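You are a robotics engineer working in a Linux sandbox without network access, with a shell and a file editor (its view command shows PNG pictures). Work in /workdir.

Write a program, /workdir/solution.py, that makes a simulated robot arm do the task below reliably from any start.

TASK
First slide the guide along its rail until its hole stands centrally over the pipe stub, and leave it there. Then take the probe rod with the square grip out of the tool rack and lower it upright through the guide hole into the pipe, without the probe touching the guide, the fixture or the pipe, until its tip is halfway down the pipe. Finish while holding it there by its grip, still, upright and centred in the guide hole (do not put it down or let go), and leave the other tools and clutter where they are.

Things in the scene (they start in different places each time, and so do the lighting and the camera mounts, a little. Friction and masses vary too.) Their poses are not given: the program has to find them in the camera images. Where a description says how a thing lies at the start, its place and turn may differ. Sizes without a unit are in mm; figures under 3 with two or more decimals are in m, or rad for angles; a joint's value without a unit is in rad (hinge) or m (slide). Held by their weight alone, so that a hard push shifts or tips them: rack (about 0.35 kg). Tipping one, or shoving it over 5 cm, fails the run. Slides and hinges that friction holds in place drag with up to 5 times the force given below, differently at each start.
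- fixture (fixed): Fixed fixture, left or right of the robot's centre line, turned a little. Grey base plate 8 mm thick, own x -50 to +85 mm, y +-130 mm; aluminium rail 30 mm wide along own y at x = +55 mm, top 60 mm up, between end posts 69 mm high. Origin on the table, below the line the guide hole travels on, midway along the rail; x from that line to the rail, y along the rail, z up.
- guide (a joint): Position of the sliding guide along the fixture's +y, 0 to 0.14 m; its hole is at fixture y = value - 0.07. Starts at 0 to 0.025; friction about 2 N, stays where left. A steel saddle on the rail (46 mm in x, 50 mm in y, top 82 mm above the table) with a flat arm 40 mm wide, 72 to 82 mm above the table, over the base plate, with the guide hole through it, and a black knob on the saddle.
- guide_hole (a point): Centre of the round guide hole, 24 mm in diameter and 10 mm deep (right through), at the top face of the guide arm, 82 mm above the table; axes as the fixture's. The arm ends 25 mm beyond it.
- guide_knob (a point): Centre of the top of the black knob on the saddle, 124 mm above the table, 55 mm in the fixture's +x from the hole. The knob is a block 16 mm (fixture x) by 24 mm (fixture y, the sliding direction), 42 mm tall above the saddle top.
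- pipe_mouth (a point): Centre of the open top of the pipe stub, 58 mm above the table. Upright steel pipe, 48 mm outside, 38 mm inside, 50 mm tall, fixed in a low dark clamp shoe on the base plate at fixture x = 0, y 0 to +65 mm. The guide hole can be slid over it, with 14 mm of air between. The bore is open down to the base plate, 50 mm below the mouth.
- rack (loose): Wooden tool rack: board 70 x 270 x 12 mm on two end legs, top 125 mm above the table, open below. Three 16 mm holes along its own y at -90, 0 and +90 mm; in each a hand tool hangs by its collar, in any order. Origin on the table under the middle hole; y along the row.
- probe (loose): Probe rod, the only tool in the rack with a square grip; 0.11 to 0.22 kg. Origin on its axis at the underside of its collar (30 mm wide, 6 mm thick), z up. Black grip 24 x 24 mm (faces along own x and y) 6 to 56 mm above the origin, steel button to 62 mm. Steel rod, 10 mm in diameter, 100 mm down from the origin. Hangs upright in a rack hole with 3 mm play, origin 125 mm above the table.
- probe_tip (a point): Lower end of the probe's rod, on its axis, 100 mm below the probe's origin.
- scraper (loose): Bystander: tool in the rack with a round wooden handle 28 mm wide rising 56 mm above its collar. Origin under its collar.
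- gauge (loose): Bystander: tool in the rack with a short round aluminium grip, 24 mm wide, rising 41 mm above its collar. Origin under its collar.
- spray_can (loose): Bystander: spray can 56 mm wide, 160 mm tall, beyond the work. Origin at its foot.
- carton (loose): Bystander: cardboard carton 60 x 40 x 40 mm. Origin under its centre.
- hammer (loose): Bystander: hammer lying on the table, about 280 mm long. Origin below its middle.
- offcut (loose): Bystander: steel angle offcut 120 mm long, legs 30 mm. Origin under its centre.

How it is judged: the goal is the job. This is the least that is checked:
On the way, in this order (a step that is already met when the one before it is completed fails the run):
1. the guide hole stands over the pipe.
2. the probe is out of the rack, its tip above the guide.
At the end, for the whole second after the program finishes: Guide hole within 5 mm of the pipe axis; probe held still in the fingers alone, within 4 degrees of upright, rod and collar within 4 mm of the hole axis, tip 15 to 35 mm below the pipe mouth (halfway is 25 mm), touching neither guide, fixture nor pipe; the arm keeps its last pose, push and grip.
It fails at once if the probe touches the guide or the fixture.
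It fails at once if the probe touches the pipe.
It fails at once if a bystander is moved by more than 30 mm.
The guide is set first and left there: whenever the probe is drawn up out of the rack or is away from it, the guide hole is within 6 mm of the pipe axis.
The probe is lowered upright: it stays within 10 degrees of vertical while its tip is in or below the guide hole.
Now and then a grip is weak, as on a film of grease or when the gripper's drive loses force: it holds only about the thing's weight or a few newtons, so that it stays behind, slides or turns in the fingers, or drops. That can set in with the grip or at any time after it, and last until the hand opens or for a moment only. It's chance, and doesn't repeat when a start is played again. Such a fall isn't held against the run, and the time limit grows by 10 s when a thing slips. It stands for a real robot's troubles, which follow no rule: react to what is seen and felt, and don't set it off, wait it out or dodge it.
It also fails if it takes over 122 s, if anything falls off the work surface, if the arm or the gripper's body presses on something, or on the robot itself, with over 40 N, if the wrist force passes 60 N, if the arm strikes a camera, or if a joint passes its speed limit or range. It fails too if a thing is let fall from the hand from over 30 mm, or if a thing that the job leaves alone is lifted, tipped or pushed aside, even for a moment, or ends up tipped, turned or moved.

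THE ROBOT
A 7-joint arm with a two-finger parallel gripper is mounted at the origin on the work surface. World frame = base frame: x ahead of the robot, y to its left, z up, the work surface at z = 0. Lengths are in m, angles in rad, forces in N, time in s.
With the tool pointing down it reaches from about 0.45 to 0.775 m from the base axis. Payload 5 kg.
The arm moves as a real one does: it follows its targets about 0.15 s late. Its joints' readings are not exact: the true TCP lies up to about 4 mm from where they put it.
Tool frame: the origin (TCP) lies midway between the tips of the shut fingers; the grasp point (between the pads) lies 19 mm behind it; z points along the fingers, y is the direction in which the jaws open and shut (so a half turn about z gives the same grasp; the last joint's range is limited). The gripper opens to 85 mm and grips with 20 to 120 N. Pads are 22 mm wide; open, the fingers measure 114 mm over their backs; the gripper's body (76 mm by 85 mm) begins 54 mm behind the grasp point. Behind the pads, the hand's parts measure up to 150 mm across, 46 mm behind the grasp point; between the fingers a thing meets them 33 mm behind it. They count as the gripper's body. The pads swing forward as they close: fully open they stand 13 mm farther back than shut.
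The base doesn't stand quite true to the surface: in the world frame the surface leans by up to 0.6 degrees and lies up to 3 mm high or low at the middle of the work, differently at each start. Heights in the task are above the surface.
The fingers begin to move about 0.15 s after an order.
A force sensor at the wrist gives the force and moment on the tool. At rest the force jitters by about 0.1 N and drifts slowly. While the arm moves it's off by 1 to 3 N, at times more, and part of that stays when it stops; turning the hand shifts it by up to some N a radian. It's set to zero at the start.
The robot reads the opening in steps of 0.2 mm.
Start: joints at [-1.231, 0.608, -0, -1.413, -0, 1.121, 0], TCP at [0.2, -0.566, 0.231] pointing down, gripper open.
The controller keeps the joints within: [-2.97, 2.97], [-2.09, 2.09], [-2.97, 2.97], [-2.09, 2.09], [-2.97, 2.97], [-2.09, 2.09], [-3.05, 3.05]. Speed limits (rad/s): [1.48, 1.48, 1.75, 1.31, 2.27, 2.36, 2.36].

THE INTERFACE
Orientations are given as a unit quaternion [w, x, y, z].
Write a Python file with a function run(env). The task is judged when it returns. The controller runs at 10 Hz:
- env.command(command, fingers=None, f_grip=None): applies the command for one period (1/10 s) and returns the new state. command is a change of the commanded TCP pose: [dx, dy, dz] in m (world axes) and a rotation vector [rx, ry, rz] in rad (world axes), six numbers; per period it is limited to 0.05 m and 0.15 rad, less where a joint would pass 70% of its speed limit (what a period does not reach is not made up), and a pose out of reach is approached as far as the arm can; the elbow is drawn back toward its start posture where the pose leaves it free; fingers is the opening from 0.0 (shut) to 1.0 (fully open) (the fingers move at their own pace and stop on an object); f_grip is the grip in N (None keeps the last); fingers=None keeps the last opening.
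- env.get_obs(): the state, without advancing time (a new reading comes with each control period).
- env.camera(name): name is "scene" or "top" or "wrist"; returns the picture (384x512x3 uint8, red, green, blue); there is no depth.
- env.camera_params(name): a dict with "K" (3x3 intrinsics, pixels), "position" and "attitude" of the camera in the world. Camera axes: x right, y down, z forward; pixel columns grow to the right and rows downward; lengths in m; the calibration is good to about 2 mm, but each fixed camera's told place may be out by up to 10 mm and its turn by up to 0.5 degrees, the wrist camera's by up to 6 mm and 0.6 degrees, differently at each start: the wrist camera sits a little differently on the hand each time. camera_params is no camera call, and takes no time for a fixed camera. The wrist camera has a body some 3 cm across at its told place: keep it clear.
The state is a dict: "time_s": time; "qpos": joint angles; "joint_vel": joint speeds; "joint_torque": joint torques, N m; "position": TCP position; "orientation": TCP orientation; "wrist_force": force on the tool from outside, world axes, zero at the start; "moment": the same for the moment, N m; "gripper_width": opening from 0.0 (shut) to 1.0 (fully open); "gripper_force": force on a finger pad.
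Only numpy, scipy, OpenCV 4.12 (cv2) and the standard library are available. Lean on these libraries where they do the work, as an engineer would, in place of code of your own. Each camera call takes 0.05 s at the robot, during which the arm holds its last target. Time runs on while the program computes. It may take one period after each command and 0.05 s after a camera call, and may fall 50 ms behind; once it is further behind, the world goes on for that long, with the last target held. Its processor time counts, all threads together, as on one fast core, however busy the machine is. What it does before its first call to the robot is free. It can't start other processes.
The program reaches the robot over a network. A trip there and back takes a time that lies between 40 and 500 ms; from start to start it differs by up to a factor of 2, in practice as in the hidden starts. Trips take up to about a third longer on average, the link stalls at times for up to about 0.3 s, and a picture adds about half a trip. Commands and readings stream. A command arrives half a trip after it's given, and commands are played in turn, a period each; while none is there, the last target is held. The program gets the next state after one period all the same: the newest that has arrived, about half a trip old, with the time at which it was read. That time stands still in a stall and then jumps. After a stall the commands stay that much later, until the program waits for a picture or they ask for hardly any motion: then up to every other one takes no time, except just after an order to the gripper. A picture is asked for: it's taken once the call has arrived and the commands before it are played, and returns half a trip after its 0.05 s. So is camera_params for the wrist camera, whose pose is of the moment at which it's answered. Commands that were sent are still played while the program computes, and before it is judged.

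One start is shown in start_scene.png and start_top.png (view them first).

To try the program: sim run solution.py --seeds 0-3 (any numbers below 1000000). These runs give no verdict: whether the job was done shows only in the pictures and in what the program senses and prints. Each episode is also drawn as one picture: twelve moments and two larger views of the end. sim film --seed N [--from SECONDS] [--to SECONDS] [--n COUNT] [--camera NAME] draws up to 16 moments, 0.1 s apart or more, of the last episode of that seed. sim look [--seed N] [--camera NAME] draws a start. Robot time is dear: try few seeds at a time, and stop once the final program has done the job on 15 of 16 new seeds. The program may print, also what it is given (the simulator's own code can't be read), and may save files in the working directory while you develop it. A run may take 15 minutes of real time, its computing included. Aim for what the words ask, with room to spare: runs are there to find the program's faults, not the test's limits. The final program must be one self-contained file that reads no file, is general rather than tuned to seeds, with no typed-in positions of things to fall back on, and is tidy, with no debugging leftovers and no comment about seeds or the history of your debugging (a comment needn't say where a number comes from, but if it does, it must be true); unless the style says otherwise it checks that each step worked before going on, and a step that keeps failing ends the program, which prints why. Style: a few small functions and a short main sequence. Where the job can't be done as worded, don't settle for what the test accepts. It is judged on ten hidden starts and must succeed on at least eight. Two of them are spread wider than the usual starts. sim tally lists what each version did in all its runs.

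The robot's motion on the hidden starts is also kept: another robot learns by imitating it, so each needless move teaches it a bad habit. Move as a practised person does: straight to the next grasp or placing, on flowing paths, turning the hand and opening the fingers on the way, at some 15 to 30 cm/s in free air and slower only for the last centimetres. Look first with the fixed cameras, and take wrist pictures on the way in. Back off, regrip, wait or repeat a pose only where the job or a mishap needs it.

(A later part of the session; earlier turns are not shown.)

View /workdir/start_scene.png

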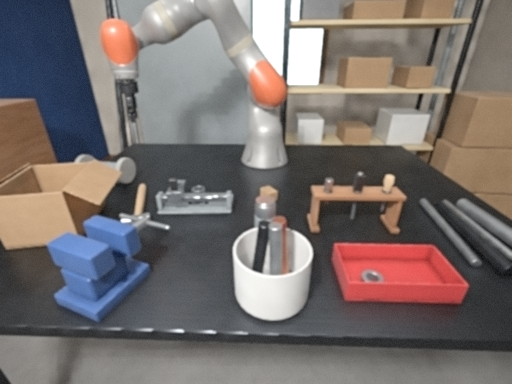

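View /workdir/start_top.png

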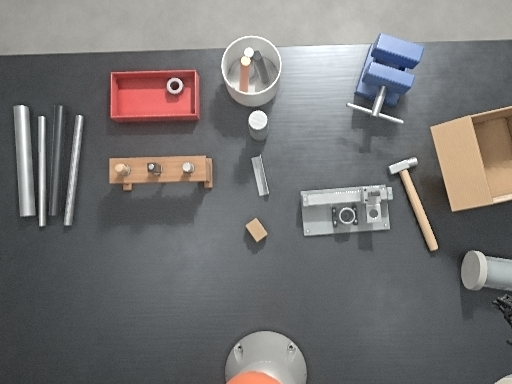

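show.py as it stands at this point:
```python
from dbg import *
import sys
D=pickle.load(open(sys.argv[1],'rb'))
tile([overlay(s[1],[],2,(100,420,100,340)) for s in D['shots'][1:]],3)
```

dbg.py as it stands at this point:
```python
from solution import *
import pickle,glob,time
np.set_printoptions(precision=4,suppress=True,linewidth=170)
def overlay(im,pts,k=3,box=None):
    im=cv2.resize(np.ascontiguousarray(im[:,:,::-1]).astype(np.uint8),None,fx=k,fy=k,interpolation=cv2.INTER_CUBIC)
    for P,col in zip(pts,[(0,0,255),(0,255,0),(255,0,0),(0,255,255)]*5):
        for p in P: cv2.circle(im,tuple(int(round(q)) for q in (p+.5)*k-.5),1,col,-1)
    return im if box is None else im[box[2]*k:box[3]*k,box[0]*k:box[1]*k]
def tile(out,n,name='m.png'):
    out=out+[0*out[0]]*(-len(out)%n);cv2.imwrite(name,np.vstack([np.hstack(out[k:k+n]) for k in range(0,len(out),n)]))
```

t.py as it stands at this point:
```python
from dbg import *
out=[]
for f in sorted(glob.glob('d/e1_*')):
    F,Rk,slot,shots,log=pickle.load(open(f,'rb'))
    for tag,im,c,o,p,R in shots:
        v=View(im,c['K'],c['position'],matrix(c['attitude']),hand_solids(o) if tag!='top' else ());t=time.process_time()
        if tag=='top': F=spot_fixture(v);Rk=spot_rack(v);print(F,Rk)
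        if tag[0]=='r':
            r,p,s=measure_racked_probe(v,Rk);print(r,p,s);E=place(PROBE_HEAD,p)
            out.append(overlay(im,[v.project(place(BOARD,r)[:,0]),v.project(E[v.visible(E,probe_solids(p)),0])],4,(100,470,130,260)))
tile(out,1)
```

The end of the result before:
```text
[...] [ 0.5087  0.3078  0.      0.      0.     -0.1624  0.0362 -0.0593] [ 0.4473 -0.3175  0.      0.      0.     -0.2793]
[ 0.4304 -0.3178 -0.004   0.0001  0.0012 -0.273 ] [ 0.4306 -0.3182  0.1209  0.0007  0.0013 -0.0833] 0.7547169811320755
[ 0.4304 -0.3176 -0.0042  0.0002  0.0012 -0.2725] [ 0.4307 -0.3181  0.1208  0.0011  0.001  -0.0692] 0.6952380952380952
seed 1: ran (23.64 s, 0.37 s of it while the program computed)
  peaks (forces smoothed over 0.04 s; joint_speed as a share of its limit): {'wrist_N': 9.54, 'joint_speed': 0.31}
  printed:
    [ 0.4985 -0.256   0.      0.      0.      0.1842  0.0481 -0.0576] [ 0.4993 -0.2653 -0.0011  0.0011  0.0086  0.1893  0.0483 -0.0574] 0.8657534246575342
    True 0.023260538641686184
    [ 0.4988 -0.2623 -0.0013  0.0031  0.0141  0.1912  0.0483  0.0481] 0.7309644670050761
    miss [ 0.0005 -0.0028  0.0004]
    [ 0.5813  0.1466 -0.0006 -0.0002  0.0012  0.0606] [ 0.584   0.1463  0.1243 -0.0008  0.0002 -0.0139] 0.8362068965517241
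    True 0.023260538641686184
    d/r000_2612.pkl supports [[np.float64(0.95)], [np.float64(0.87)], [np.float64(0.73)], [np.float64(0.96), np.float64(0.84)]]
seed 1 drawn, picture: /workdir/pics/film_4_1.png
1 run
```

```bash
cd /workdir; python3 show.py d/r000*; cat > lg.py <<'E'
from dbg import *
import sys
D=pickle.load(open(sys.argv[1],'rb'));sh={s[3] for s in D['shots']}
a,b=map(float,sys.argv[2:4])
for i,(c,f,o) in enumerate(D['log']):
    if a<=o['time_s']<=b: print('*' if i in sh else ' ','%.2f'%o['time_s'],np.round(c[[0,1,2,5]]*1e3,1),f,np.round(o['position']*1e3,1),np.round(o['wrist_force'],1),np.round(o['moment'],2),'%.1f %.1f'%(o['gripper_width']*85,o['gripper_force']))
E
python3 lg.py d/r000* 3 18
```

View /workdir/m.png

```text
  3.01 [ 6.7  5.  -2.8  0. ] 0.6 [ 489.4 -350.   232.1] [-0.7  0.9  0.5] [-0.   -0.01  0.02] 51.1 0.0
  3.11 [ 1.7  1.3 -0.7  0. ] 0.6 [ 508.3 -335.9  226.1] [ 0.7  0.4 -0. ] [ 0.   -0.02  0.01] 51.1 0.0
  3.21 [0. 0. 0. 0.] None [ 525.3 -322.9  219.6] [ 1.6  1.1 -1.2] [ 0.03 -0.04  0.03] 51.1 0.0
  3.29 [0. 0. 0. 0.] None [ 536.2 -314.6  215.2] [ 1.6  2.2 -0.8] [ 0.06 -0.05  0.01] 51.1 0.0
* 3.88 [ 0.4 -0.1 -1.3  0.1] None [ 548.4 -305.2  210. ] [ 0.5  1.1 -0.2] [0.   0.01 0.01] 51.1 0.0
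  3.98 [ 1.5 -0.5 -5.4  0.5] None [ 548.4 -305.3  210. ] [ 0.4  1.2 -0.1] [-0.    0.    0.02] 51.1 0.0
  4.09 [  3.1  -1.1 -10.7   0.9] None [ 548.4 -305.3  210. ] [ 0.3  1.3 -0.1] [0.   0.01 0.02] 51.1 0.0
  4.19 [  4.1  -1.5 -14.6   1.3] None [ 548.6 -305.4  209.4] [0.  1.  0.4] [0.01 0.01 0.02] 51.1 0.0
  4.28 [  3.8  -1.4 -14.9   1.2] None [ 549.3 -305.6  207.1] [-0.1  1.3  0.7] [0.01 0.02 0.01] 51.1 0.0
  4.38 [  2.5  -0.9 -13.    0.8] None [ 551.  -306.2  201.5] [0.2 1.  1.4] [0.01 0.01 0.01] 51.1 0.0
  4.49 [  1.1  -0.4 -11.    0.3] None [ 554.5 -307.5  188.9] [0.2 1.5 1.1] [0.01 0.01 0.01] 51.1 0.0
  4.58 [ 0.2 -0.1 -9.7  0.1] None [ 557.9 -308.7  176.3] [0.5 0.6 0.8] [-0.   -0.01  0.01] 51.1 0.0
  4.68 [ 0.   0.  -9.3  0. ] None [ 561.2 -309.9  162.3] [ 0.8  0.5 -0.4] [ 0.   -0.01  0.01] 51.1 0.0
  4.79 [ 0.   0.  -8.6  0. ] None [ 563.6 -310.7  148.7] [0.3 0.8 0. ] [ 0.   -0.02  0.01] 51.1 0.0
  4.88 [ 0.   0.  -6.2  0. ] None [ 564.5 -311.1  138.6] [ 0.5  0.7 -0.1] [ 0.   -0.01  0.03] 51.1 0.0
  4.99 [ 0.   0.  -3.1  0. ] None [ 565.  -311.2  127.9] [0.1 0.7 0.4] [-0.   -0.01  0.  ] 51.1 0.0
  5.09 [ 0.   0.  -0.8  0. ] None [ 565.1 -311.2  118.7] [0.1 1.1 0.1] [ 0.   -0.    0.02] 51.1 0.0
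  5.19 [0. 0. 0. 0.] 0.0 [ 565.1 -311.2  110.9] [0.3 0.9 0.1] [ 0.   -0.    0.01] 51.1 0.0
  5.29 [0. 0. 0. 0.] 0.0 [ 565.  -311.2  105.5] [ 0.   0.8 -0.5] [-0.   -0.01  0.03] 51.1 0.0
  5.39 [0. 0. 0. 0.] 0.0 [ 565.  -311.2  102.7] [ 0.1  1.  -0.4] [0.   0.01 0.01] 51.1 0.0
  5.49 [0. 0. 0. 0.] 0.0 [ 565.  -311.2  101.7] [ 0.3  0.9 -0. ] [ 0.01 -0.01  0.01] 51.1 0.0
  5.58 [0. 0. 0. 0.] 0.0 [ 565.1 -311.3  101.4] [0.1 1.  0.2] [ 0.   -0.01  0.01] 39.1 0.0
  5.69 [0. 0. 0. 0.] 0.0 [ 565.2 -311.7  101.6] [-1.9  4.9 22.1] [ 0.48 -0.13 -0.06] 23.3 30.9
  5.79 [0. 0. 0. 0.] 0.0 [ 565.2 -311.6  101.7] [-0.6 -2.   7.6] [-0.57  0.13 -0.07] 23.3 31.6
  5.89 [-0.2  0.8  0.   0. ] None [ 565.2 -311.6  101.7] [-0.7 -1.9  7.6] [-0.55  0.14 -0.06] 23.3 31.6
  5.97 [-0.6  3.1  0.   0. ] None [ 565.2 -311.6  101.7] [-0.7 -1.9  7.8] [-0.56  0.14 -0.07] 23.3 31.6
  6.09 [-1.2  6.3  0.   0. ] None [ 565.2 -311.6  101.7] [-0.6 -2.   7.6] [-0.57  0.14 -0.07] 23.3 31.6
  6.19 [-1.7  8.7  0.   0. ] None [ 565.2 -311.5  101.7] [ 0.1 -4.   6.7] [-0.93  0.02 -0.06] 23.3 31.5
  6.28 [-1.8  9.4  0.   0. ] None [ 565.  -310.3  101.7] [ 0.1 -4.   6.7] [-0.94 -0.01 -0.07] 23.3 31.5
  6.39 [-1.8  9.4  0.   0. ] None [ 564.2 -306.7  101.7] [-0.1 -4.3  6.3] [-0.98  0.03 -0.06] 23.3 31.5
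  6.49 [-1.8  9.4  0.   0. ] None [ 563.1 -300.6  101.7] [ 0.2 -4.9  6.1] [-1.01  0.07 -0.07] 23.3 31.5
  6.59 [-1.8  9.4  0.   0. ] None [ 561.6 -292.4  101.7] [-0.3 -4.5  6.5] [-1.04  0.09 -0.07] 23.3 31.5
  6.67 [-1.8  9.4  0.   0. ] None [ 560.1 -284.8  101.7] [-0.6 -4.6  6.8] [-1.03  0.1  -0.07] 23.3 31.5
  6.79 [-1.8  9.4  0.   0. ] None [ 558.1 -273.9  101.7] [-0.2 -4.2  6.4] [-1.03  0.05 -0.08] 23.3 31.5
  6.89 [-1.8  9.4  0.   0. ] None [ 556.3 -264.5  101.7] [ 0.3 -4.5  6.9] [-1.03 -0.01 -0.09] 23.3 31.6
  6.99 [-1.7  8.7  0.   0. ] None [ 554.5 -255.   101.7] [ 0.6 -4.2  7.1] [-1.02 -0.06 -0.09] 23.3 31.6
  7.09 [-1.2  6.3  0.   0. ] None [ 552.8 -245.6  101.8] [ 0.7 -3.9  7.4] [-1.01 -0.12 -0.09] 23.3 31.6
  7.18 [-0.6  3.1  0.   0. ] None [ 551.1 -236.9  101.8] [ 0.5 -3.8  7.1] [-1.01 -0.17 -0.09] 23.3 31.6
  7.29 [-0.2  0.8  0.   0. ] None [ 549.2 -226.9  101.8] [ 1.3 -4.4  7.5] [-0.99 -0.23 -0.1 ] 23.3 31.6
  7.38 [0. 0. 0. 0.] None [ 547.9 -220.   101.8] [ 1.3 -3.6  7.8] [-0.95 -0.28 -0.11] 23.3 31.6
  7.49 [0. 0. 0. 0.] 0.6 [ 546.6 -212.8  101.8] [ 1.9 -3.1  7.7] [-0.91 -0.37 -0.11] 23.3 31.6
  7.59 [0. 0. 0. 0.] 0.6 [ 546.  -209.6  101.9] [ 2.6 -3.   8.2] [-0.86 -0.52 -0.11] 23.3 31.7
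  7.69 [0. 0. 0. 0.] 0.6 [ 545.8 -208.3  101.9] [ 3.  -3.2  8.1] [-0.83 -0.56 -0.1 ] 23.3 31.7
  7.79 [0. 0. 0. 0.] None [ 545.7 -208.   101.9] [ 3.2 -3.3  8.3] [-0.83 -0.59 -0.08] 23.3 31.7
  7.89 [0. 0. 0. 0.] None [ 545.2 -207.5  101.5] [ 0.3  0.9 -0. ] [ 0.01 -0.    0.01] 35.2 0.0
* 8.42 [0.  0.  2.3 0. ] None [ 545.2 -207.4  101.4] [0.4 0.8 0.1] [ 0.01 -0.01  0.  ] 51.1 0.0
  8.52 [0. 0. 9. 0.] None [ 545.2 -207.4  101.4] [0.3 0.8 0.2] [-0.01 -0.    0.02] 51.1 0.0
  8.62 [ 0.   0.  18.1  0. ] None [ 545.2 -207.4  101.5] [ 0.4  0.8 -0. ] [ 0.   -0.01  0.01] 51.1 0.0
  8.71 [ 0.   0.  24.8  0. ] None [ 545.1 -207.4  102.1] [ 0.4  0.6 -0.4] [ 0.   -0.01  0.01] 51.1 0.0
  8.82 [ 0.   0.2 26.9 -0.1] None [ 545.1 -207.4  106.4] [ 0.3  0.6 -1.2] [-0.01 -0.    0.01] 51.1 0.0
  8.92 [ 0.3  2.7 24.4 -1.1] None [ 545.1 -207.4  117.1] [-0.5  1.2 -1.9] [-0.   -0.    0.02] 51.1 0.0
  9.01 [ 1.   9.6 17.4 -3.7] None [ 545.2 -207.4  133.6] [ 0.   0.8 -2. ] [ 0.   -0.    0.02] 51.1 0.0
  9.12 [ 1.9 18.4  8.6 -7.2] None [ 545.4 -207.5  159.1] [ 0.   0.8 -0.1] [-0.01 -0.    0.02] 51.1 0.0
  9.21 [ 2.6 24.9  2.1 -9.7] None [ 545.6 -206.7  182.3] [0.4 0.6 0.9] [-0.02  0.    0.02] 51.1 0.0
  9.32 [  2.8  26.9   0.  -10.5] None [ 546.2 -202.   206.7] [ 0.2 -0.2  1. ] [-0.07  0.01  0.02] 51.1 0.0
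  9.41 [  2.8  26.9   0.  -10.5] None [ 547.2 -192.   221.4] [-0.  -0.   0.7] [-0.07  0.01  0.02] 51.1 0.0
  9.52 [  2.8  26.9   0.  -10.5] None [ 549.3 -172.1  230.8] [-0.3 -0.   0.9] [-0.05  0.01  0.02] 51.1 0.0
  9.61 [  2.8  26.9   0.  -10.5] None [ 551.7 -150.3  233.8] [-0.1  0.6  0.7] [-0.03  0.    0.02] 51.1 0.0
  9.71 [  2.8  26.9   0.  -10.5] None [ 554.5 -124.2  234.7] [0.5 1.  0.7] [ 0.   -0.01  0.02] 51.1 0.0
  9.82 [  2.8  26.9   0.  -10.5] None [557.6 -95.3 235. ] [1.2 0.6 0.9] [-0.01 -0.01  0.02] 51.1 0.0
  9.92 [  2.8  26.9   0.  -10.5] None [560.4 -68.4 235. ] [ 0.1  1.  -0.1] [-0.    0.    0.02] 51.1 0.0
  10.01 [  2.8  26.9   0.  -10.5] None [563.  -43.7 235. ] [0.6 0.9 0.2] [-0.   -0.    0.01] 51.1 0.0
  10.11 [  2.8  26.9   0.  -10.5] None [565.8 -16.8 235. ] [0.5 0.8 0.6] [ 0.   -0.    0.01] 51.1 0.0
  10.21 [ 2.6 24.7  0.  -9.6] None [568.7  10.1 235. ] [0.5 0.4 0.9] [-0.01  0.01  0.01] 51.1 0.0
  10.32 [ 1.9 18.   0.  -7. ] None [571.8  39.3 235. ] [ 1.  -0.   0.2] [ 0.   -0.    0.02] 51.1 0.0
  10.42 [ 0.9  9.   0.  -3.5] None [574.6  66.2 235. ] [ 0.3  1.9 -0.2] [ 0.06 -0.02  0.01] 51.1 0.0
  10.51 [ 0.2  2.2  0.  -0.9] None [577.   89.1 235. ] [ 1.  -0.  -0.3] [-0.   -0.01  0.02] 51.1 0.0
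  10.61 [0. 0. 0. 0.] None [579.3 112.1 235. ] [ 1.1  1.4 -0.4] [0.02 0.   0.02] 51.1 0.0
  10.72 [0. 0. 0. 0.] None [581.  130.6 235. ] [0.2 1.8 0.4] [ 0.07 -0.01  0.01] 51.1 0.0
* 11.39 [ 0.1  0.1 -1.1  0. ] None [582.4 144.8 235. ] [ 0.5  0.8 -0.1] [0.   0.01 0.03] 51.1 0.0
  11.48 [ 0.2  0.2 -4.5  0. ] None [582.4 144.8 235. ] [ 0.4  0.8 -0. ] [-0.    0.    0.02] 51.1 0.0
  11.59 [ 0.4  0.4 -8.8 -0.5] None [582.4 144.7 235. ] [0.4 0.7 0. ] [-0.01  0.    0.01] 51.1 0.0
  11.68 [  0.5   0.4 -11.3  -2.5] None [582.4 144.8 234.6] [0.2 0.5 0.1] [-0.    0.01  0.01] 51.1 0.0
  11.79 [  0.3   0.3 -11.   -5.5] None [582.6 144.9 232.3] [0.3 0.9 0.8] [-0.01  0.01  0.02] 51.1 0.0
  11.89 [ 0.1  0.1 -9.8 -8.3] None [582.9 145.2 226.7] [0.2 1.2 1.3] [-0.   -0.    0.02] 51.1 0.0
  11.99 [ 0.   0.  -9.1 -9.7] None [583.3 145.6 217.8] [0.7 0.3 0.4] [-0.    0.    0.01] 51.1 0.0
  12.07 [  0.   0.  -9. -10.] None [583.6 145.9 209.1] [ 0.8  1.2 -0.3] [-0.   -0.01  0.02] 51.1 0.0
  12.18 [  0.   0.  -9. -10.] None [583.9 146.2 197.7] [0.2 1.  0.3] [-0.01  0.    0.01] 51.1 0.0
  12.28 [ 0.   0.  -8.3 -9.1] None [584.  146.3 187.9] [ 0.3  0.9 -0.1] [-0.   -0.01  0.01] 51.1 0.0
  12.39 [ 0.   0.  -6.  -6.6] None [584.1 146.3 178. ] [ 0.6  0.6 -0.3] [-0.01  0.    0.01] 51.1 0.0
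  12.49 [ 0.   0.  -3.  -3.3] None [584.1 146.3 169.3] [-0.   0.9  0.6] [ 0.01 -0.    0.02] 51.1 0.0
  12.58 [ 0.   0.  -0.8 -0.8] None [584.1 146.3 161.5] [0.6 1.3 0.1] [ 0.   -0.    0.02] 51.1 0.0
  12.69 [0. 0. 0. 0.] 0.0 [584.  146.3 153.2] [0.1 0.9 0.2] [-0.   -0.    0.02] 51.1 0.0
  12.79 [0. 0. 0. 0.] 0.0 [584.  146.3 147.7] [ 0.1  0.7 -0.3] [0. 0. 0.] 51.1 0.0
  12.88 [0. 0. 0. 0.] 0.0 [584.  146.3 145.1] [ 0.5  0.9 -0.3] [-0.01 -0.01  0.01] 51.1 0.0
  12.99 [0. 0. 0. 0.] 0.0 [584.  146.3 143.7] [0.6 0.7 0.1] [-0.   -0.    0.01] 51.1 0.0
  13.09 [0. 0. 0. 0.] 0.0 [584.  146.3 143.4] [0.5 0.9 0. ] [-0.01 -0.01  0.01] 37.8 0.0
  13.18 [0. 0. 0. 0.] 0.0 [584.  146.3 143.4] [ 0.6 -0.   1. ] [-0.28  0.02  0.02] 24.2 0.7
  13.29 [0. 0. 0. 0.] 0.0 [584.1 146.3 143.5] [0.2 0.7 4.3] [-0.09  0.02  0.02] 23.3 59.1
  13.39 [0. 0. 0. 0.] 0.0 [584.1 146.3 143.5] [0.2 0.7 4.2] [-0.1   0.02  0.02] 23.3 59.1
  13.49 [0. 0. 0. 0.] None [584.1 146.3 143.5] [0.3 0.7 4.2] [-0.09  0.02  0.02] 23.3 59.1
  13.59 [0. 0. 0. 0.] None [584.1 146.3 143.5] [0.3 0.6 4.4] [-0.09  0.03  0.01] 23.3 59.1
* 14.12 [-0.  -0.   1.6  0. ] None [584.1 146.3 143.5] [0.3 0.3 4.2] [-0.17  0.01  0.03] 23.3 59.1
  14.21 [-0.  -0.   6.3  0. ] None [584.1 146.3 143.5] [0.3 0.3 4.3] [-0.17  0.01  0.03] 23.3 59.1
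  14.31 [-0.  -0.  12.6  0. ] None [584.1 146.3 143.5] [0.4 0.4 4.3] [-0.17  0.01  0.02] 23.3 59.1
  14.42 [-0.  -0.  17.3  0. ] None [584.  146.3 143.9] [ 0.2  0.9 -1.9] [-0.01  0.    0.01] 23.3 58.7
  14.52 [-0.  -0.  18.9  0. ] None [583.9 146.3 146.7] [ 0.1  1.2 -2.3] [0.01 0.   0.02] 23.3 58.7
  14.62 [-0.  -0.  18.9  0. ] None [583.9 146.3 154.1] [ 0.4  1.2 -2.6] [0.   0.01 0.01] 23.3 58.7
  14.72 [-0.  -0.  18.9  0. ] None [583.9 146.3 166.9] [ 0.2  0.7 -2.1] [0.01 0.01 0.02] 23.3 58.7
  14.82 [-0.  -0.  18.9  0. ] None [584.1 146.3 183.5] [ 0.3  0.7 -1.9] [-0.    0.    0.02] 23.3 58.7
  14.91 [-0.  -0.  18.9  0. ] None [584.1 146.3 200.2] [ 0.4  0.7 -1.1] [-0.    0.    0.01] 23.3 58.7
  15.01 [-0.  -0.  17.3  0. ] None [584.2 146.3 218.9] [ 0.3  0.2 -1. ] [-0.01 -0.    0.  ] 23.3 58.7
  15.12 [-0.  -0.  12.6  0. ] None [584.2 146.3 239.3] [-0.1  0.8 -1.6] [-0.01  0.01  0.01] 23.3 58.7
  15.22 [-0.  -0.   6.3  0. ] None [584.2 146.3 258.2] [-0.2  0.8 -2.1] [-0.01  0.01  0.02] 23.3 58.7
  15.30 [-0.  -0.   1.6  0. ] None [584.2 146.3 273.5] [ 0.   1.3 -1.7] [0.01 0.   0.02] 23.3 58.7
  15.41 [0. 0. 0. 0.] None [584.1 146.3 290.7] [ 0.7  0.8 -0.6] [-0.    0.01  0.02] 23.3 58.7
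  15.52 [0. 0. 0. 0.] None [584.1 146.3 303.3] [ 0.2  1.2 -0.4] [0.   0.01 0.01] 23.3 58.7
* 16.04 [-0.6 -2.2  0.   1.3] None [583.9 146.3 313.1] [ 0.   0.9 -1.7] [-0.01  0.01  0.02] 23.3 58.7
  16.15 [-2.3 -8.8  0.   5. ] None [583.9 146.3 313.1] [ 0.2  1.  -1.5] [0.   0.01 0.01] 23.3 58.7
  16.25 [ -4.5 -17.6   0.   10. ] None [583.9 146.2 313.1] [ 0.1  1.1 -1.6] [ 0.02 -0.    0.01] 23.3 58.7
  16.35 [ -6.2 -24.2   0.   13.8] None [583.6 145.4 313.1] [ 0.3  1.7 -1.5] [ 0.05 -0.    0.02] 23.3 58.7
  16.44 [ -6.8 -26.4   0.   15. ] None [582.6 141.5 313.1] [ 0.7  2.4 -1.2] [ 0.08 -0.03  0.02] 23.3 58.7
  16.55 [ -6.8 -26.4   0.   15. ] None [579.7 129.8 313.1] [ 0.6  2.6 -1.7] [ 0.11 -0.03  0.02] 23.3 58.7
  16.65 [ -6.8 -26.4   0.   15. ] None [575.1 111.3 313.1] [ 0.5  1.9 -1.2] [ 0.08 -0.01  0.01] 23.3 58.7
  16.75 [ -6.8 -26.4   0.   15. ] None [569.2  87.8 313.2] [-0.   0.5 -0.9] [-0.05 -0.01  0.02] 23.3 58.7
  16.84 [ -6.8 -26.4   0.   15. ] None [563.6  65.5 313.2] [ 1.2  1.6 -2. ] [ 0.02 -0.01  0.03] 23.3 58.7
  16.94 [ -6.8 -26.4   0.   15. ] None [557.   39.9 313.2] [ 0.8  1.  -0.4] [-0.    0.    0.01] 23.3 58.7
  17.04 [ -6.8 -26.4   0.   15. ] None [550.3  13.6 313.2] [ 0.3  1.  -1.4] [-0.    0.01  0.02] 23.3 58.7
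  17.14 [ -6.8 -26.4   0.   15. ] None [543.5 -12.7 313.2] [ 0.2  1.3 -1.6] [-0.   -0.01  0.02] 23.3 58.7
  17.24 [ -6.8 -26.4   0.   15. ] None [536.7 -39.1 313.2] [ 0.5  0.5 -2.2] [-0.   -0.    0.02] 23.3 58.7
  17.35 [ -6.6 -25.7  -0.4  14.6] None [529.3 -67.7 313.2] [ 0.3  0.6 -2.2] [-0.01  0.    0.02] 23.3 58.7
  17.44 [ -5.7 -22.1  -2.4  12.5] None [523.1 -91.9 313.2] [ 0.2  1.  -1.2] [-0.01  0.    0.01] 23.3 58.7
  17.55 [ -3.8 -14.7  -6.5   8.4] None [ 515.7 -120.5  313.2] [ 0.6  1.6 -2.2] [-0.01  0.01  0.02] 23.3 58.7
  17.65 [ -1.7  -6.7 -10.9   3.8] None [ 509.  -146.7  313. ] [-0.2  0.3 -1.3] [-0.01  0.02  0.01] 23.3 58.7
  17.74 [ -0.4  -1.5 -13.8   0.8] None [ 503.1 -169.3  312.1] [-0.1  1.8 -1. ] [-0.03  0.01  0.02] 23.3 58.7
  17.84 [  0.    0.  -13.4   0. ] None [ 497.7 -190.   309. ] [ 0.3  0.3 -0.6] [-0.06  0.02  0.02] 23.3 58.7
  17.94 [ 0.   0.  -9.7  0. ] None [ 493.9 -204.2  302.2] [ 0.5  0.1 -0.7] [-0.08  0.04  0.02] 23.3 58.7
```

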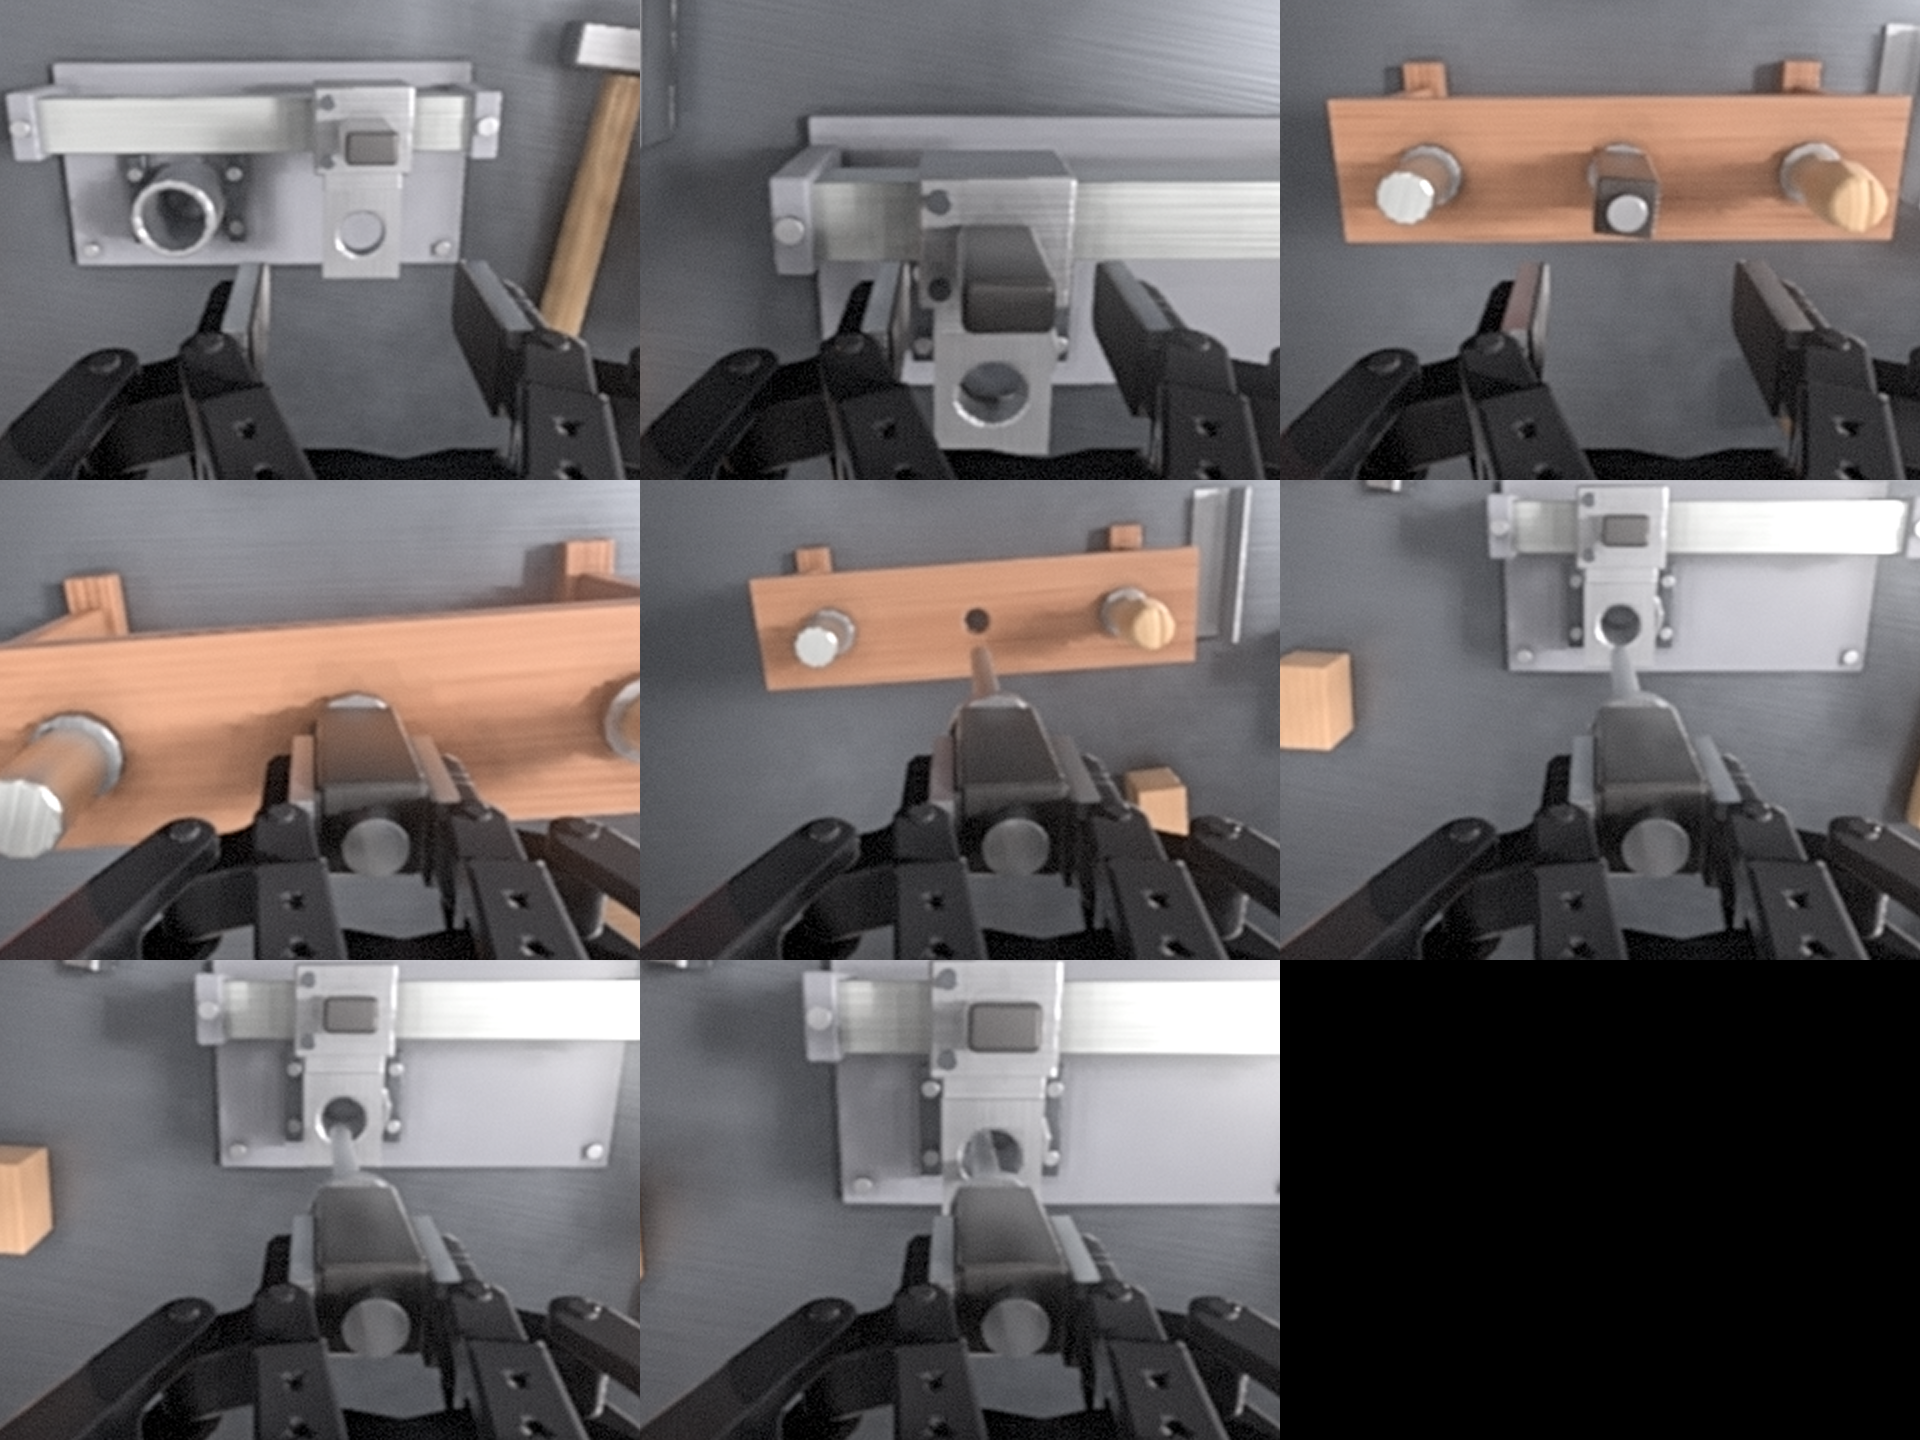

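```bash
cd /workdir; cat > t.py <<'E'
from dbg import *
from scipy.spatial.transform import Rotation as Rot
out=[];out2=[]
w=25.5
def pads(w=w,tip=-3,back=-40,t=7,h=11):
    E=[]
    for s in(1,-1):
        E+=[line((h,s*w,tip),(h,s*w,back),2),line((h,s*(w+t),tip),(h,s*(w+t),back),2),line((h,s*w,tip),(h,s*(w+t),tip),1),line((h,s*w,tip),(-h,s*w,tip),2),line((-h,s*w,tip),(-h,s*w,back),2),line((h,s*w,back),(h,s*(w+t),back),1),line((h,s*w,back),(-h,s*w,back),2)]
    return np.vstack(E)
for f in sorted(glob.glob('d/e1_*')):
    F,Rk,slot,shots,log=pickle.load(open(f,'rb'));x=pickle.load(open(f.replace('e1_','cal_'),'rb'))
    for tag,im,c,o,p,R in shots:
        H=matrix(o['orientation'])
        v=View(im,c['K'],c['position']+H@x[8:11],matrix(c['attitude'])@Rot.from_rotvec(x[11:14]).as_matrix())
        if tag in('f1','r1'): out.append(overlay(im,[v.project(pads()[:,0]@H.T+o['position'])],5,(180,390,220,330)))
        if tag=='f2':
            v=View(im,c['K'],c['position'],matrix(c['attitude']),hand_solids(o));Fx,s=measure_fixture(v,np.r_[F[:3],0,0,F[3:]],27)
            E=np.vstack([rectangle(37,73,116,130,69,2),rectangle(37,73,-130,-116,69,2)])
            out.append(overlay(im,[v.project(place(E,Fx)[:,0])],5,(60,270,140,250)))
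            out.append(overlay(im,[v.project(place(E,Fx)[:,0]),v.project(fixture_edges(Fx)[:,0])],5,(200,410,140,250)))
tile(out,2)
E
python3 t.py
```

View /workdir/m.png

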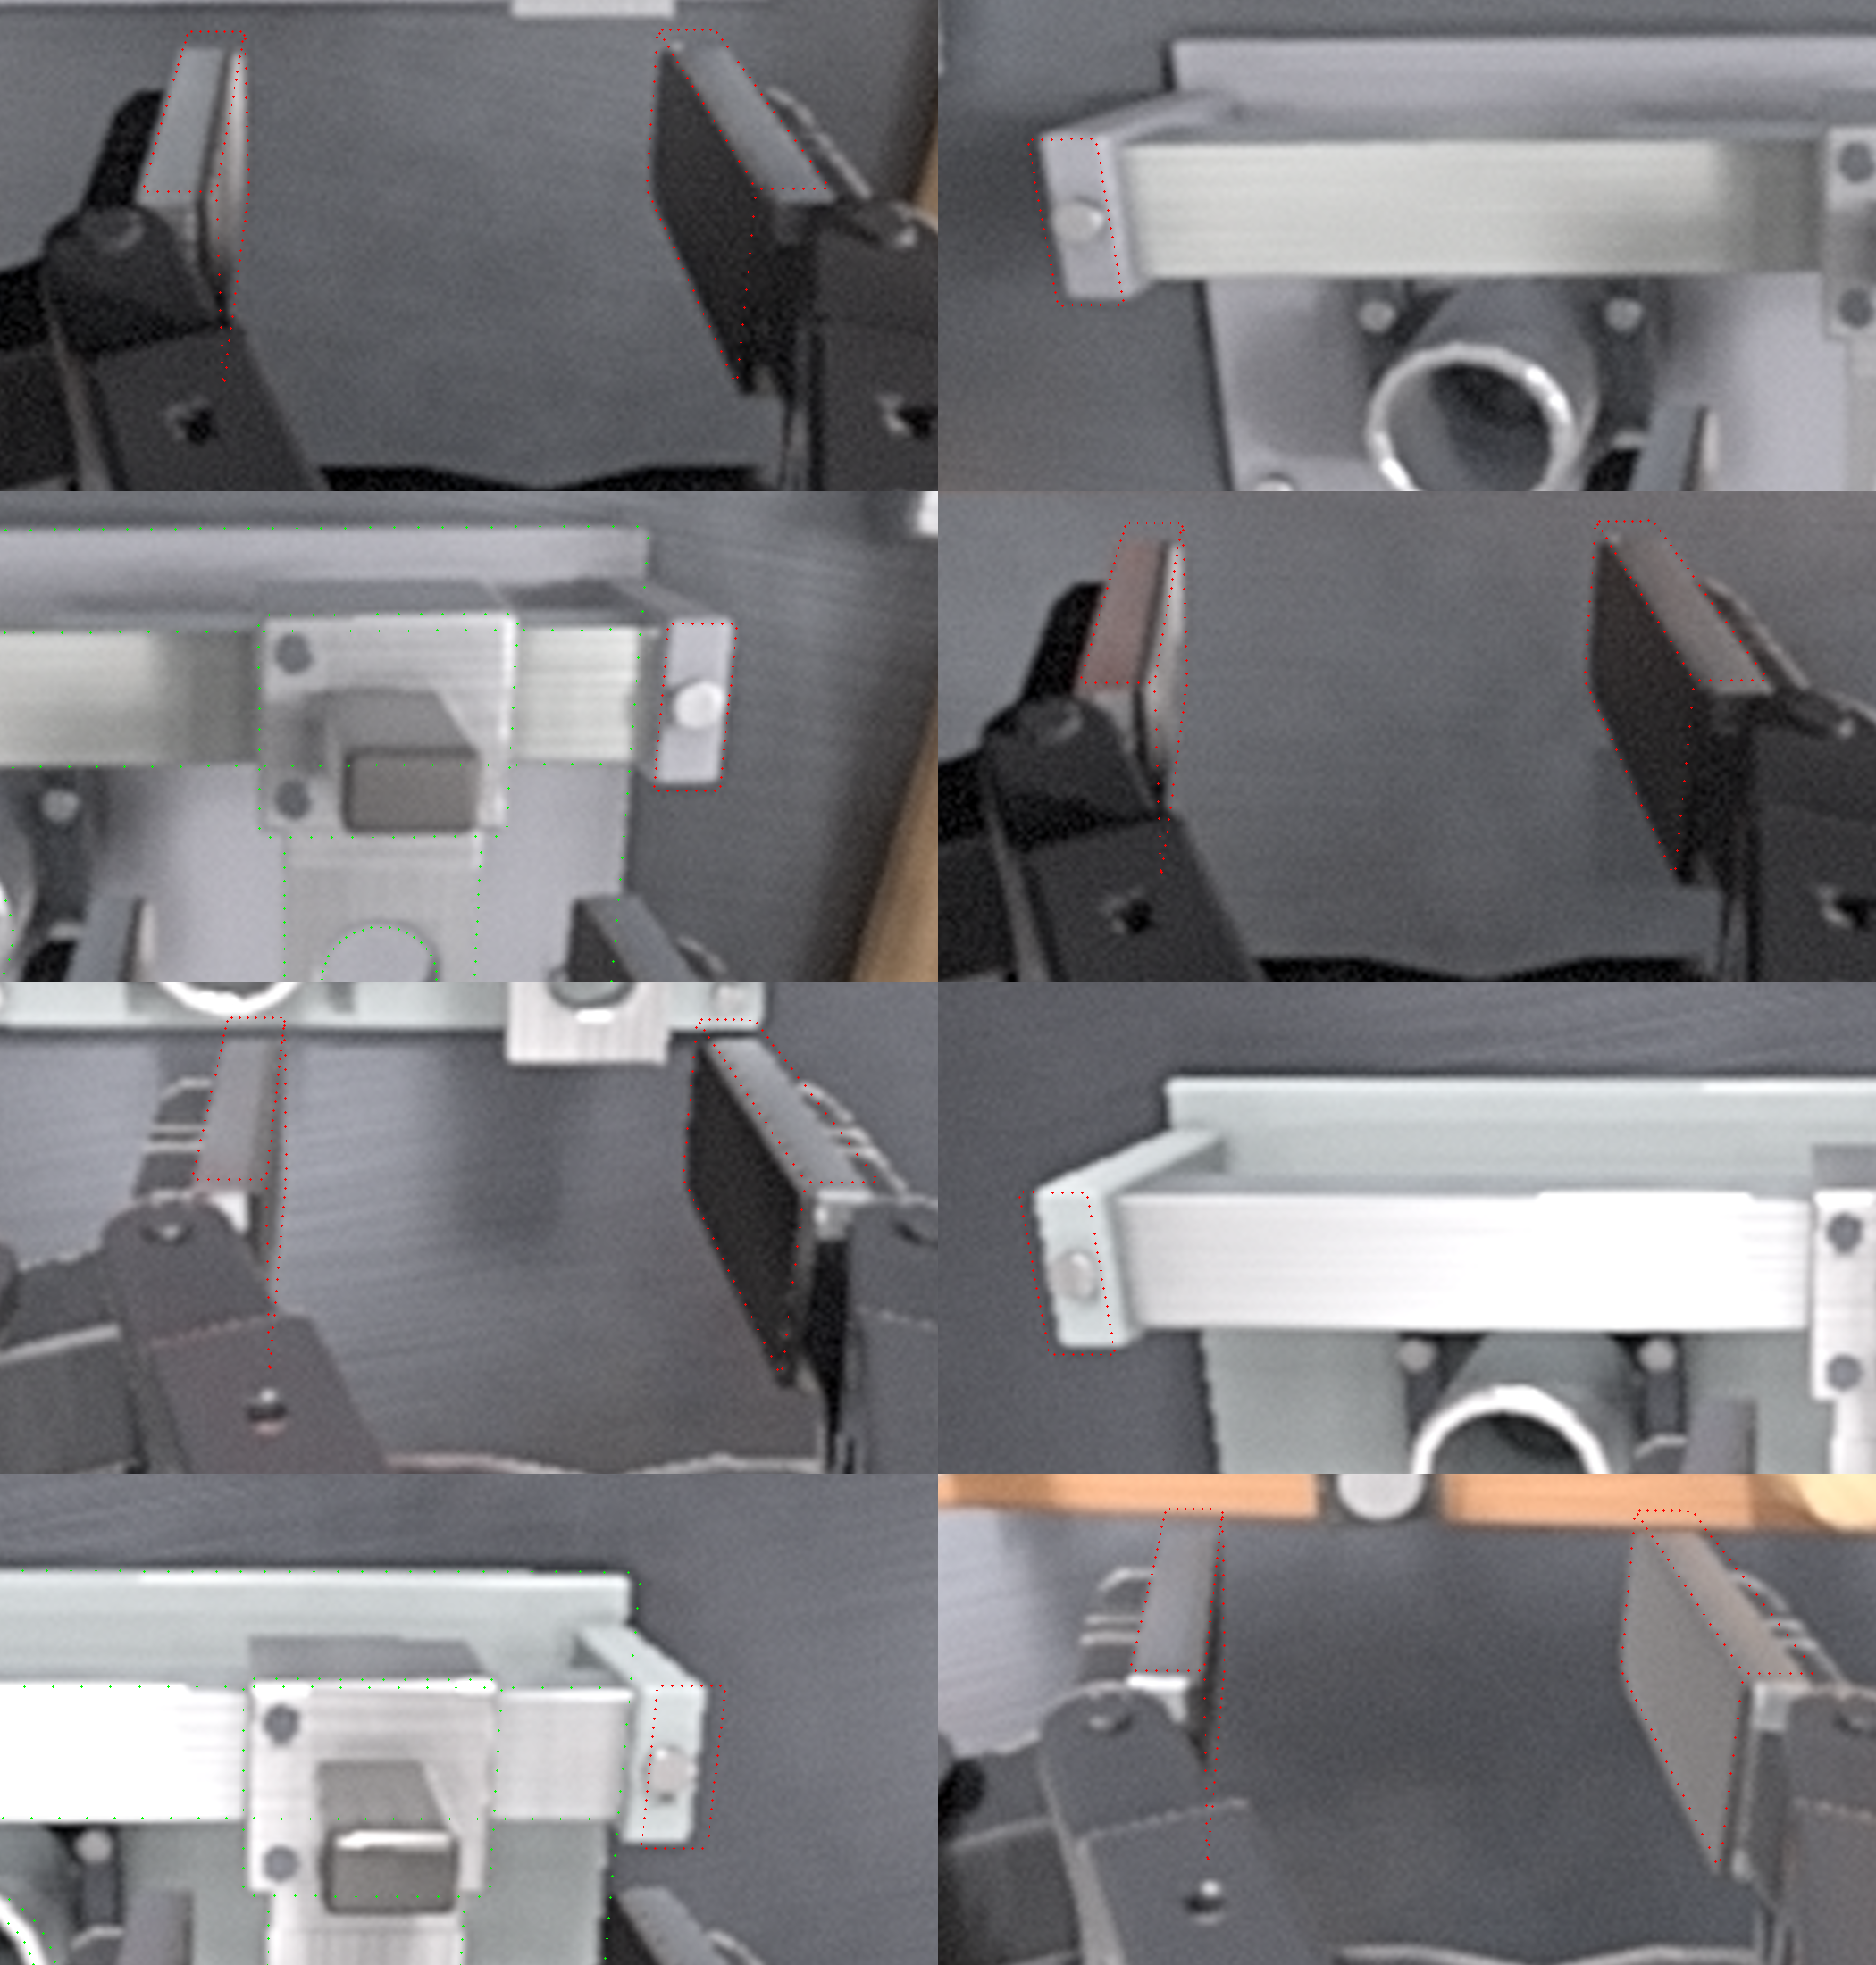

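```bash
cd /workdir; cat > t3.py <<'E'
from dbg import *
from scipy.spatial.transform import Rotation as Rot
def proj(v,P,c):
    R=v.axes@Rot.from_rotvec(c[3:6]).as_matrix();pos=v.position+v.H@c[:3]
    x=(P-pos)@R;x=x[...,:2]/x[...,2:];x=x*(1+c[6]+c[7]*(x**2).sum(-1,keepdims=True))
    return x*v.K[0,0]+v.K[:2,2]
def posts(a,b,c):
    E=np.vstack([line((38,0,69),(72,0,69),2)]);return np.vstack([E+along(a),E-along(a)])
for f in sorted(glob.glob('d/e1_*')):
    F,Rk,slot,shots,log=pickle.load(open(f,'rb'));V=[]
    for tag,im,c,o,p,R in shots:
        if tag[0] in 'fr':
            v=View(im,c['K'],c['position'],matrix(c['attitude']),hand_solids(o));v.H=matrix(o['orientation']);v.tag=tag;V.append(v)
            if tag[0]=='f': v.x=measure_fixture(v,np.r_[F[:3],0,0,F[3:]],27)[0];v.model=lambda x:np.vstack([fixture_edges(x),place(posts(.128,0,0),x)]);v.free=v.visible(v.model(v.x),fixture_solids(v.x))
            else: v.x=measure_racked_probe(v,np.r_[Rk[:3],0,0,Rk[3]])[0];v.model=lambda x:place(BOARD,x);v.free=v.visible(v.model(v.x))
            px,v.n=v.pixels_and_normals(v.model(v.x)[v.free]);d,v.w=v.nearest_edges(px,v.n,3);v.m=px+v.n*d[:,None]
    def res(x):
        r=[]
        for v in V:
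            E=np.vstack([fixture_edges(x[:8]),place(posts(x[22],0,0),x[:8])]) if v.tag[0]=='f' else place(BOARD,x[16:22])
            r.append(v.w*((proj(v,E[v.free,0],x[8:16])-v.m)*v.n).sum(1))
        return np.concatenate(r+[x[8:11]/.01])
    r=least_squares(res,np.r_[V[0].x,np.zeros(8),V[-1].x,.128],loss='cauchy',f_scale=.4,x_scale=.01);print(r.x[:8],'\ncam',r.x[8:16],r.x[16:],np.median(abs(r.fun)))
    pickle.dump(r.x,open(f.replace('e1_','cal_'),'wb'))
    # straightness of the board's far edge
    for v in V[-2:]:
        E=place(line((-35,-132,125),(-35,132,125),2),v.x);px,n=v.pixels_and_normals(E);d,w=v.nearest_edges(px,n,3)
        print(np.round([np.median(k) for k in np.array_split(d,9)],2),px[[0,-1]].ravel())
E
python3 t3.py
```

```text
[ 0.5028 -0.2695 -0.0039  0.0032  0.0105  0.1847  0.049  -0.0568] 
cam [0.003  0.0032 0.     0.0025 0.0028 0.0039 0.0054 0.008 ] [ 0.5839  0.1444 -0.0028 -0.0096  0.0075  0.0592  0.1289] 0.15560956523592454
[-0.25 -0.35 -0.26 -0.14 -0.22 -0.08  0.01 -0.38 -0.27] [411.1455 212.5475 151.2723 218.4056]
[-0.2  -0.35 -0.38 -0.32 -0.71 -0.16 -0.3  -0.64 -0.75] [429.4156 224.4441 139.4039 231.2885]
[ 0.4951  0.3036  0.0043  0.0012 -0.0013 -0.1572  0.0362 -0.0579] 
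cam [ 0.0026 -0.0004  0.      0.0013 -0.0037 -0.0038 -0.0092 -0.0282] [ 0.4336 -0.317   0.0001  0.0031  0.0118 -0.2697  0.1281] 0.23165187589706915
[-0.03  0.36  0.6   0.56  0.15  0.3   0.05  1.3  -0.44] [397.4281 232.2703 144.8738 225.2913]
[0.   0.46 0.34 0.73 0.01 0.53 0.39 1.   0.31] [413.0573 245.8991 132.2717 238.4938]
```

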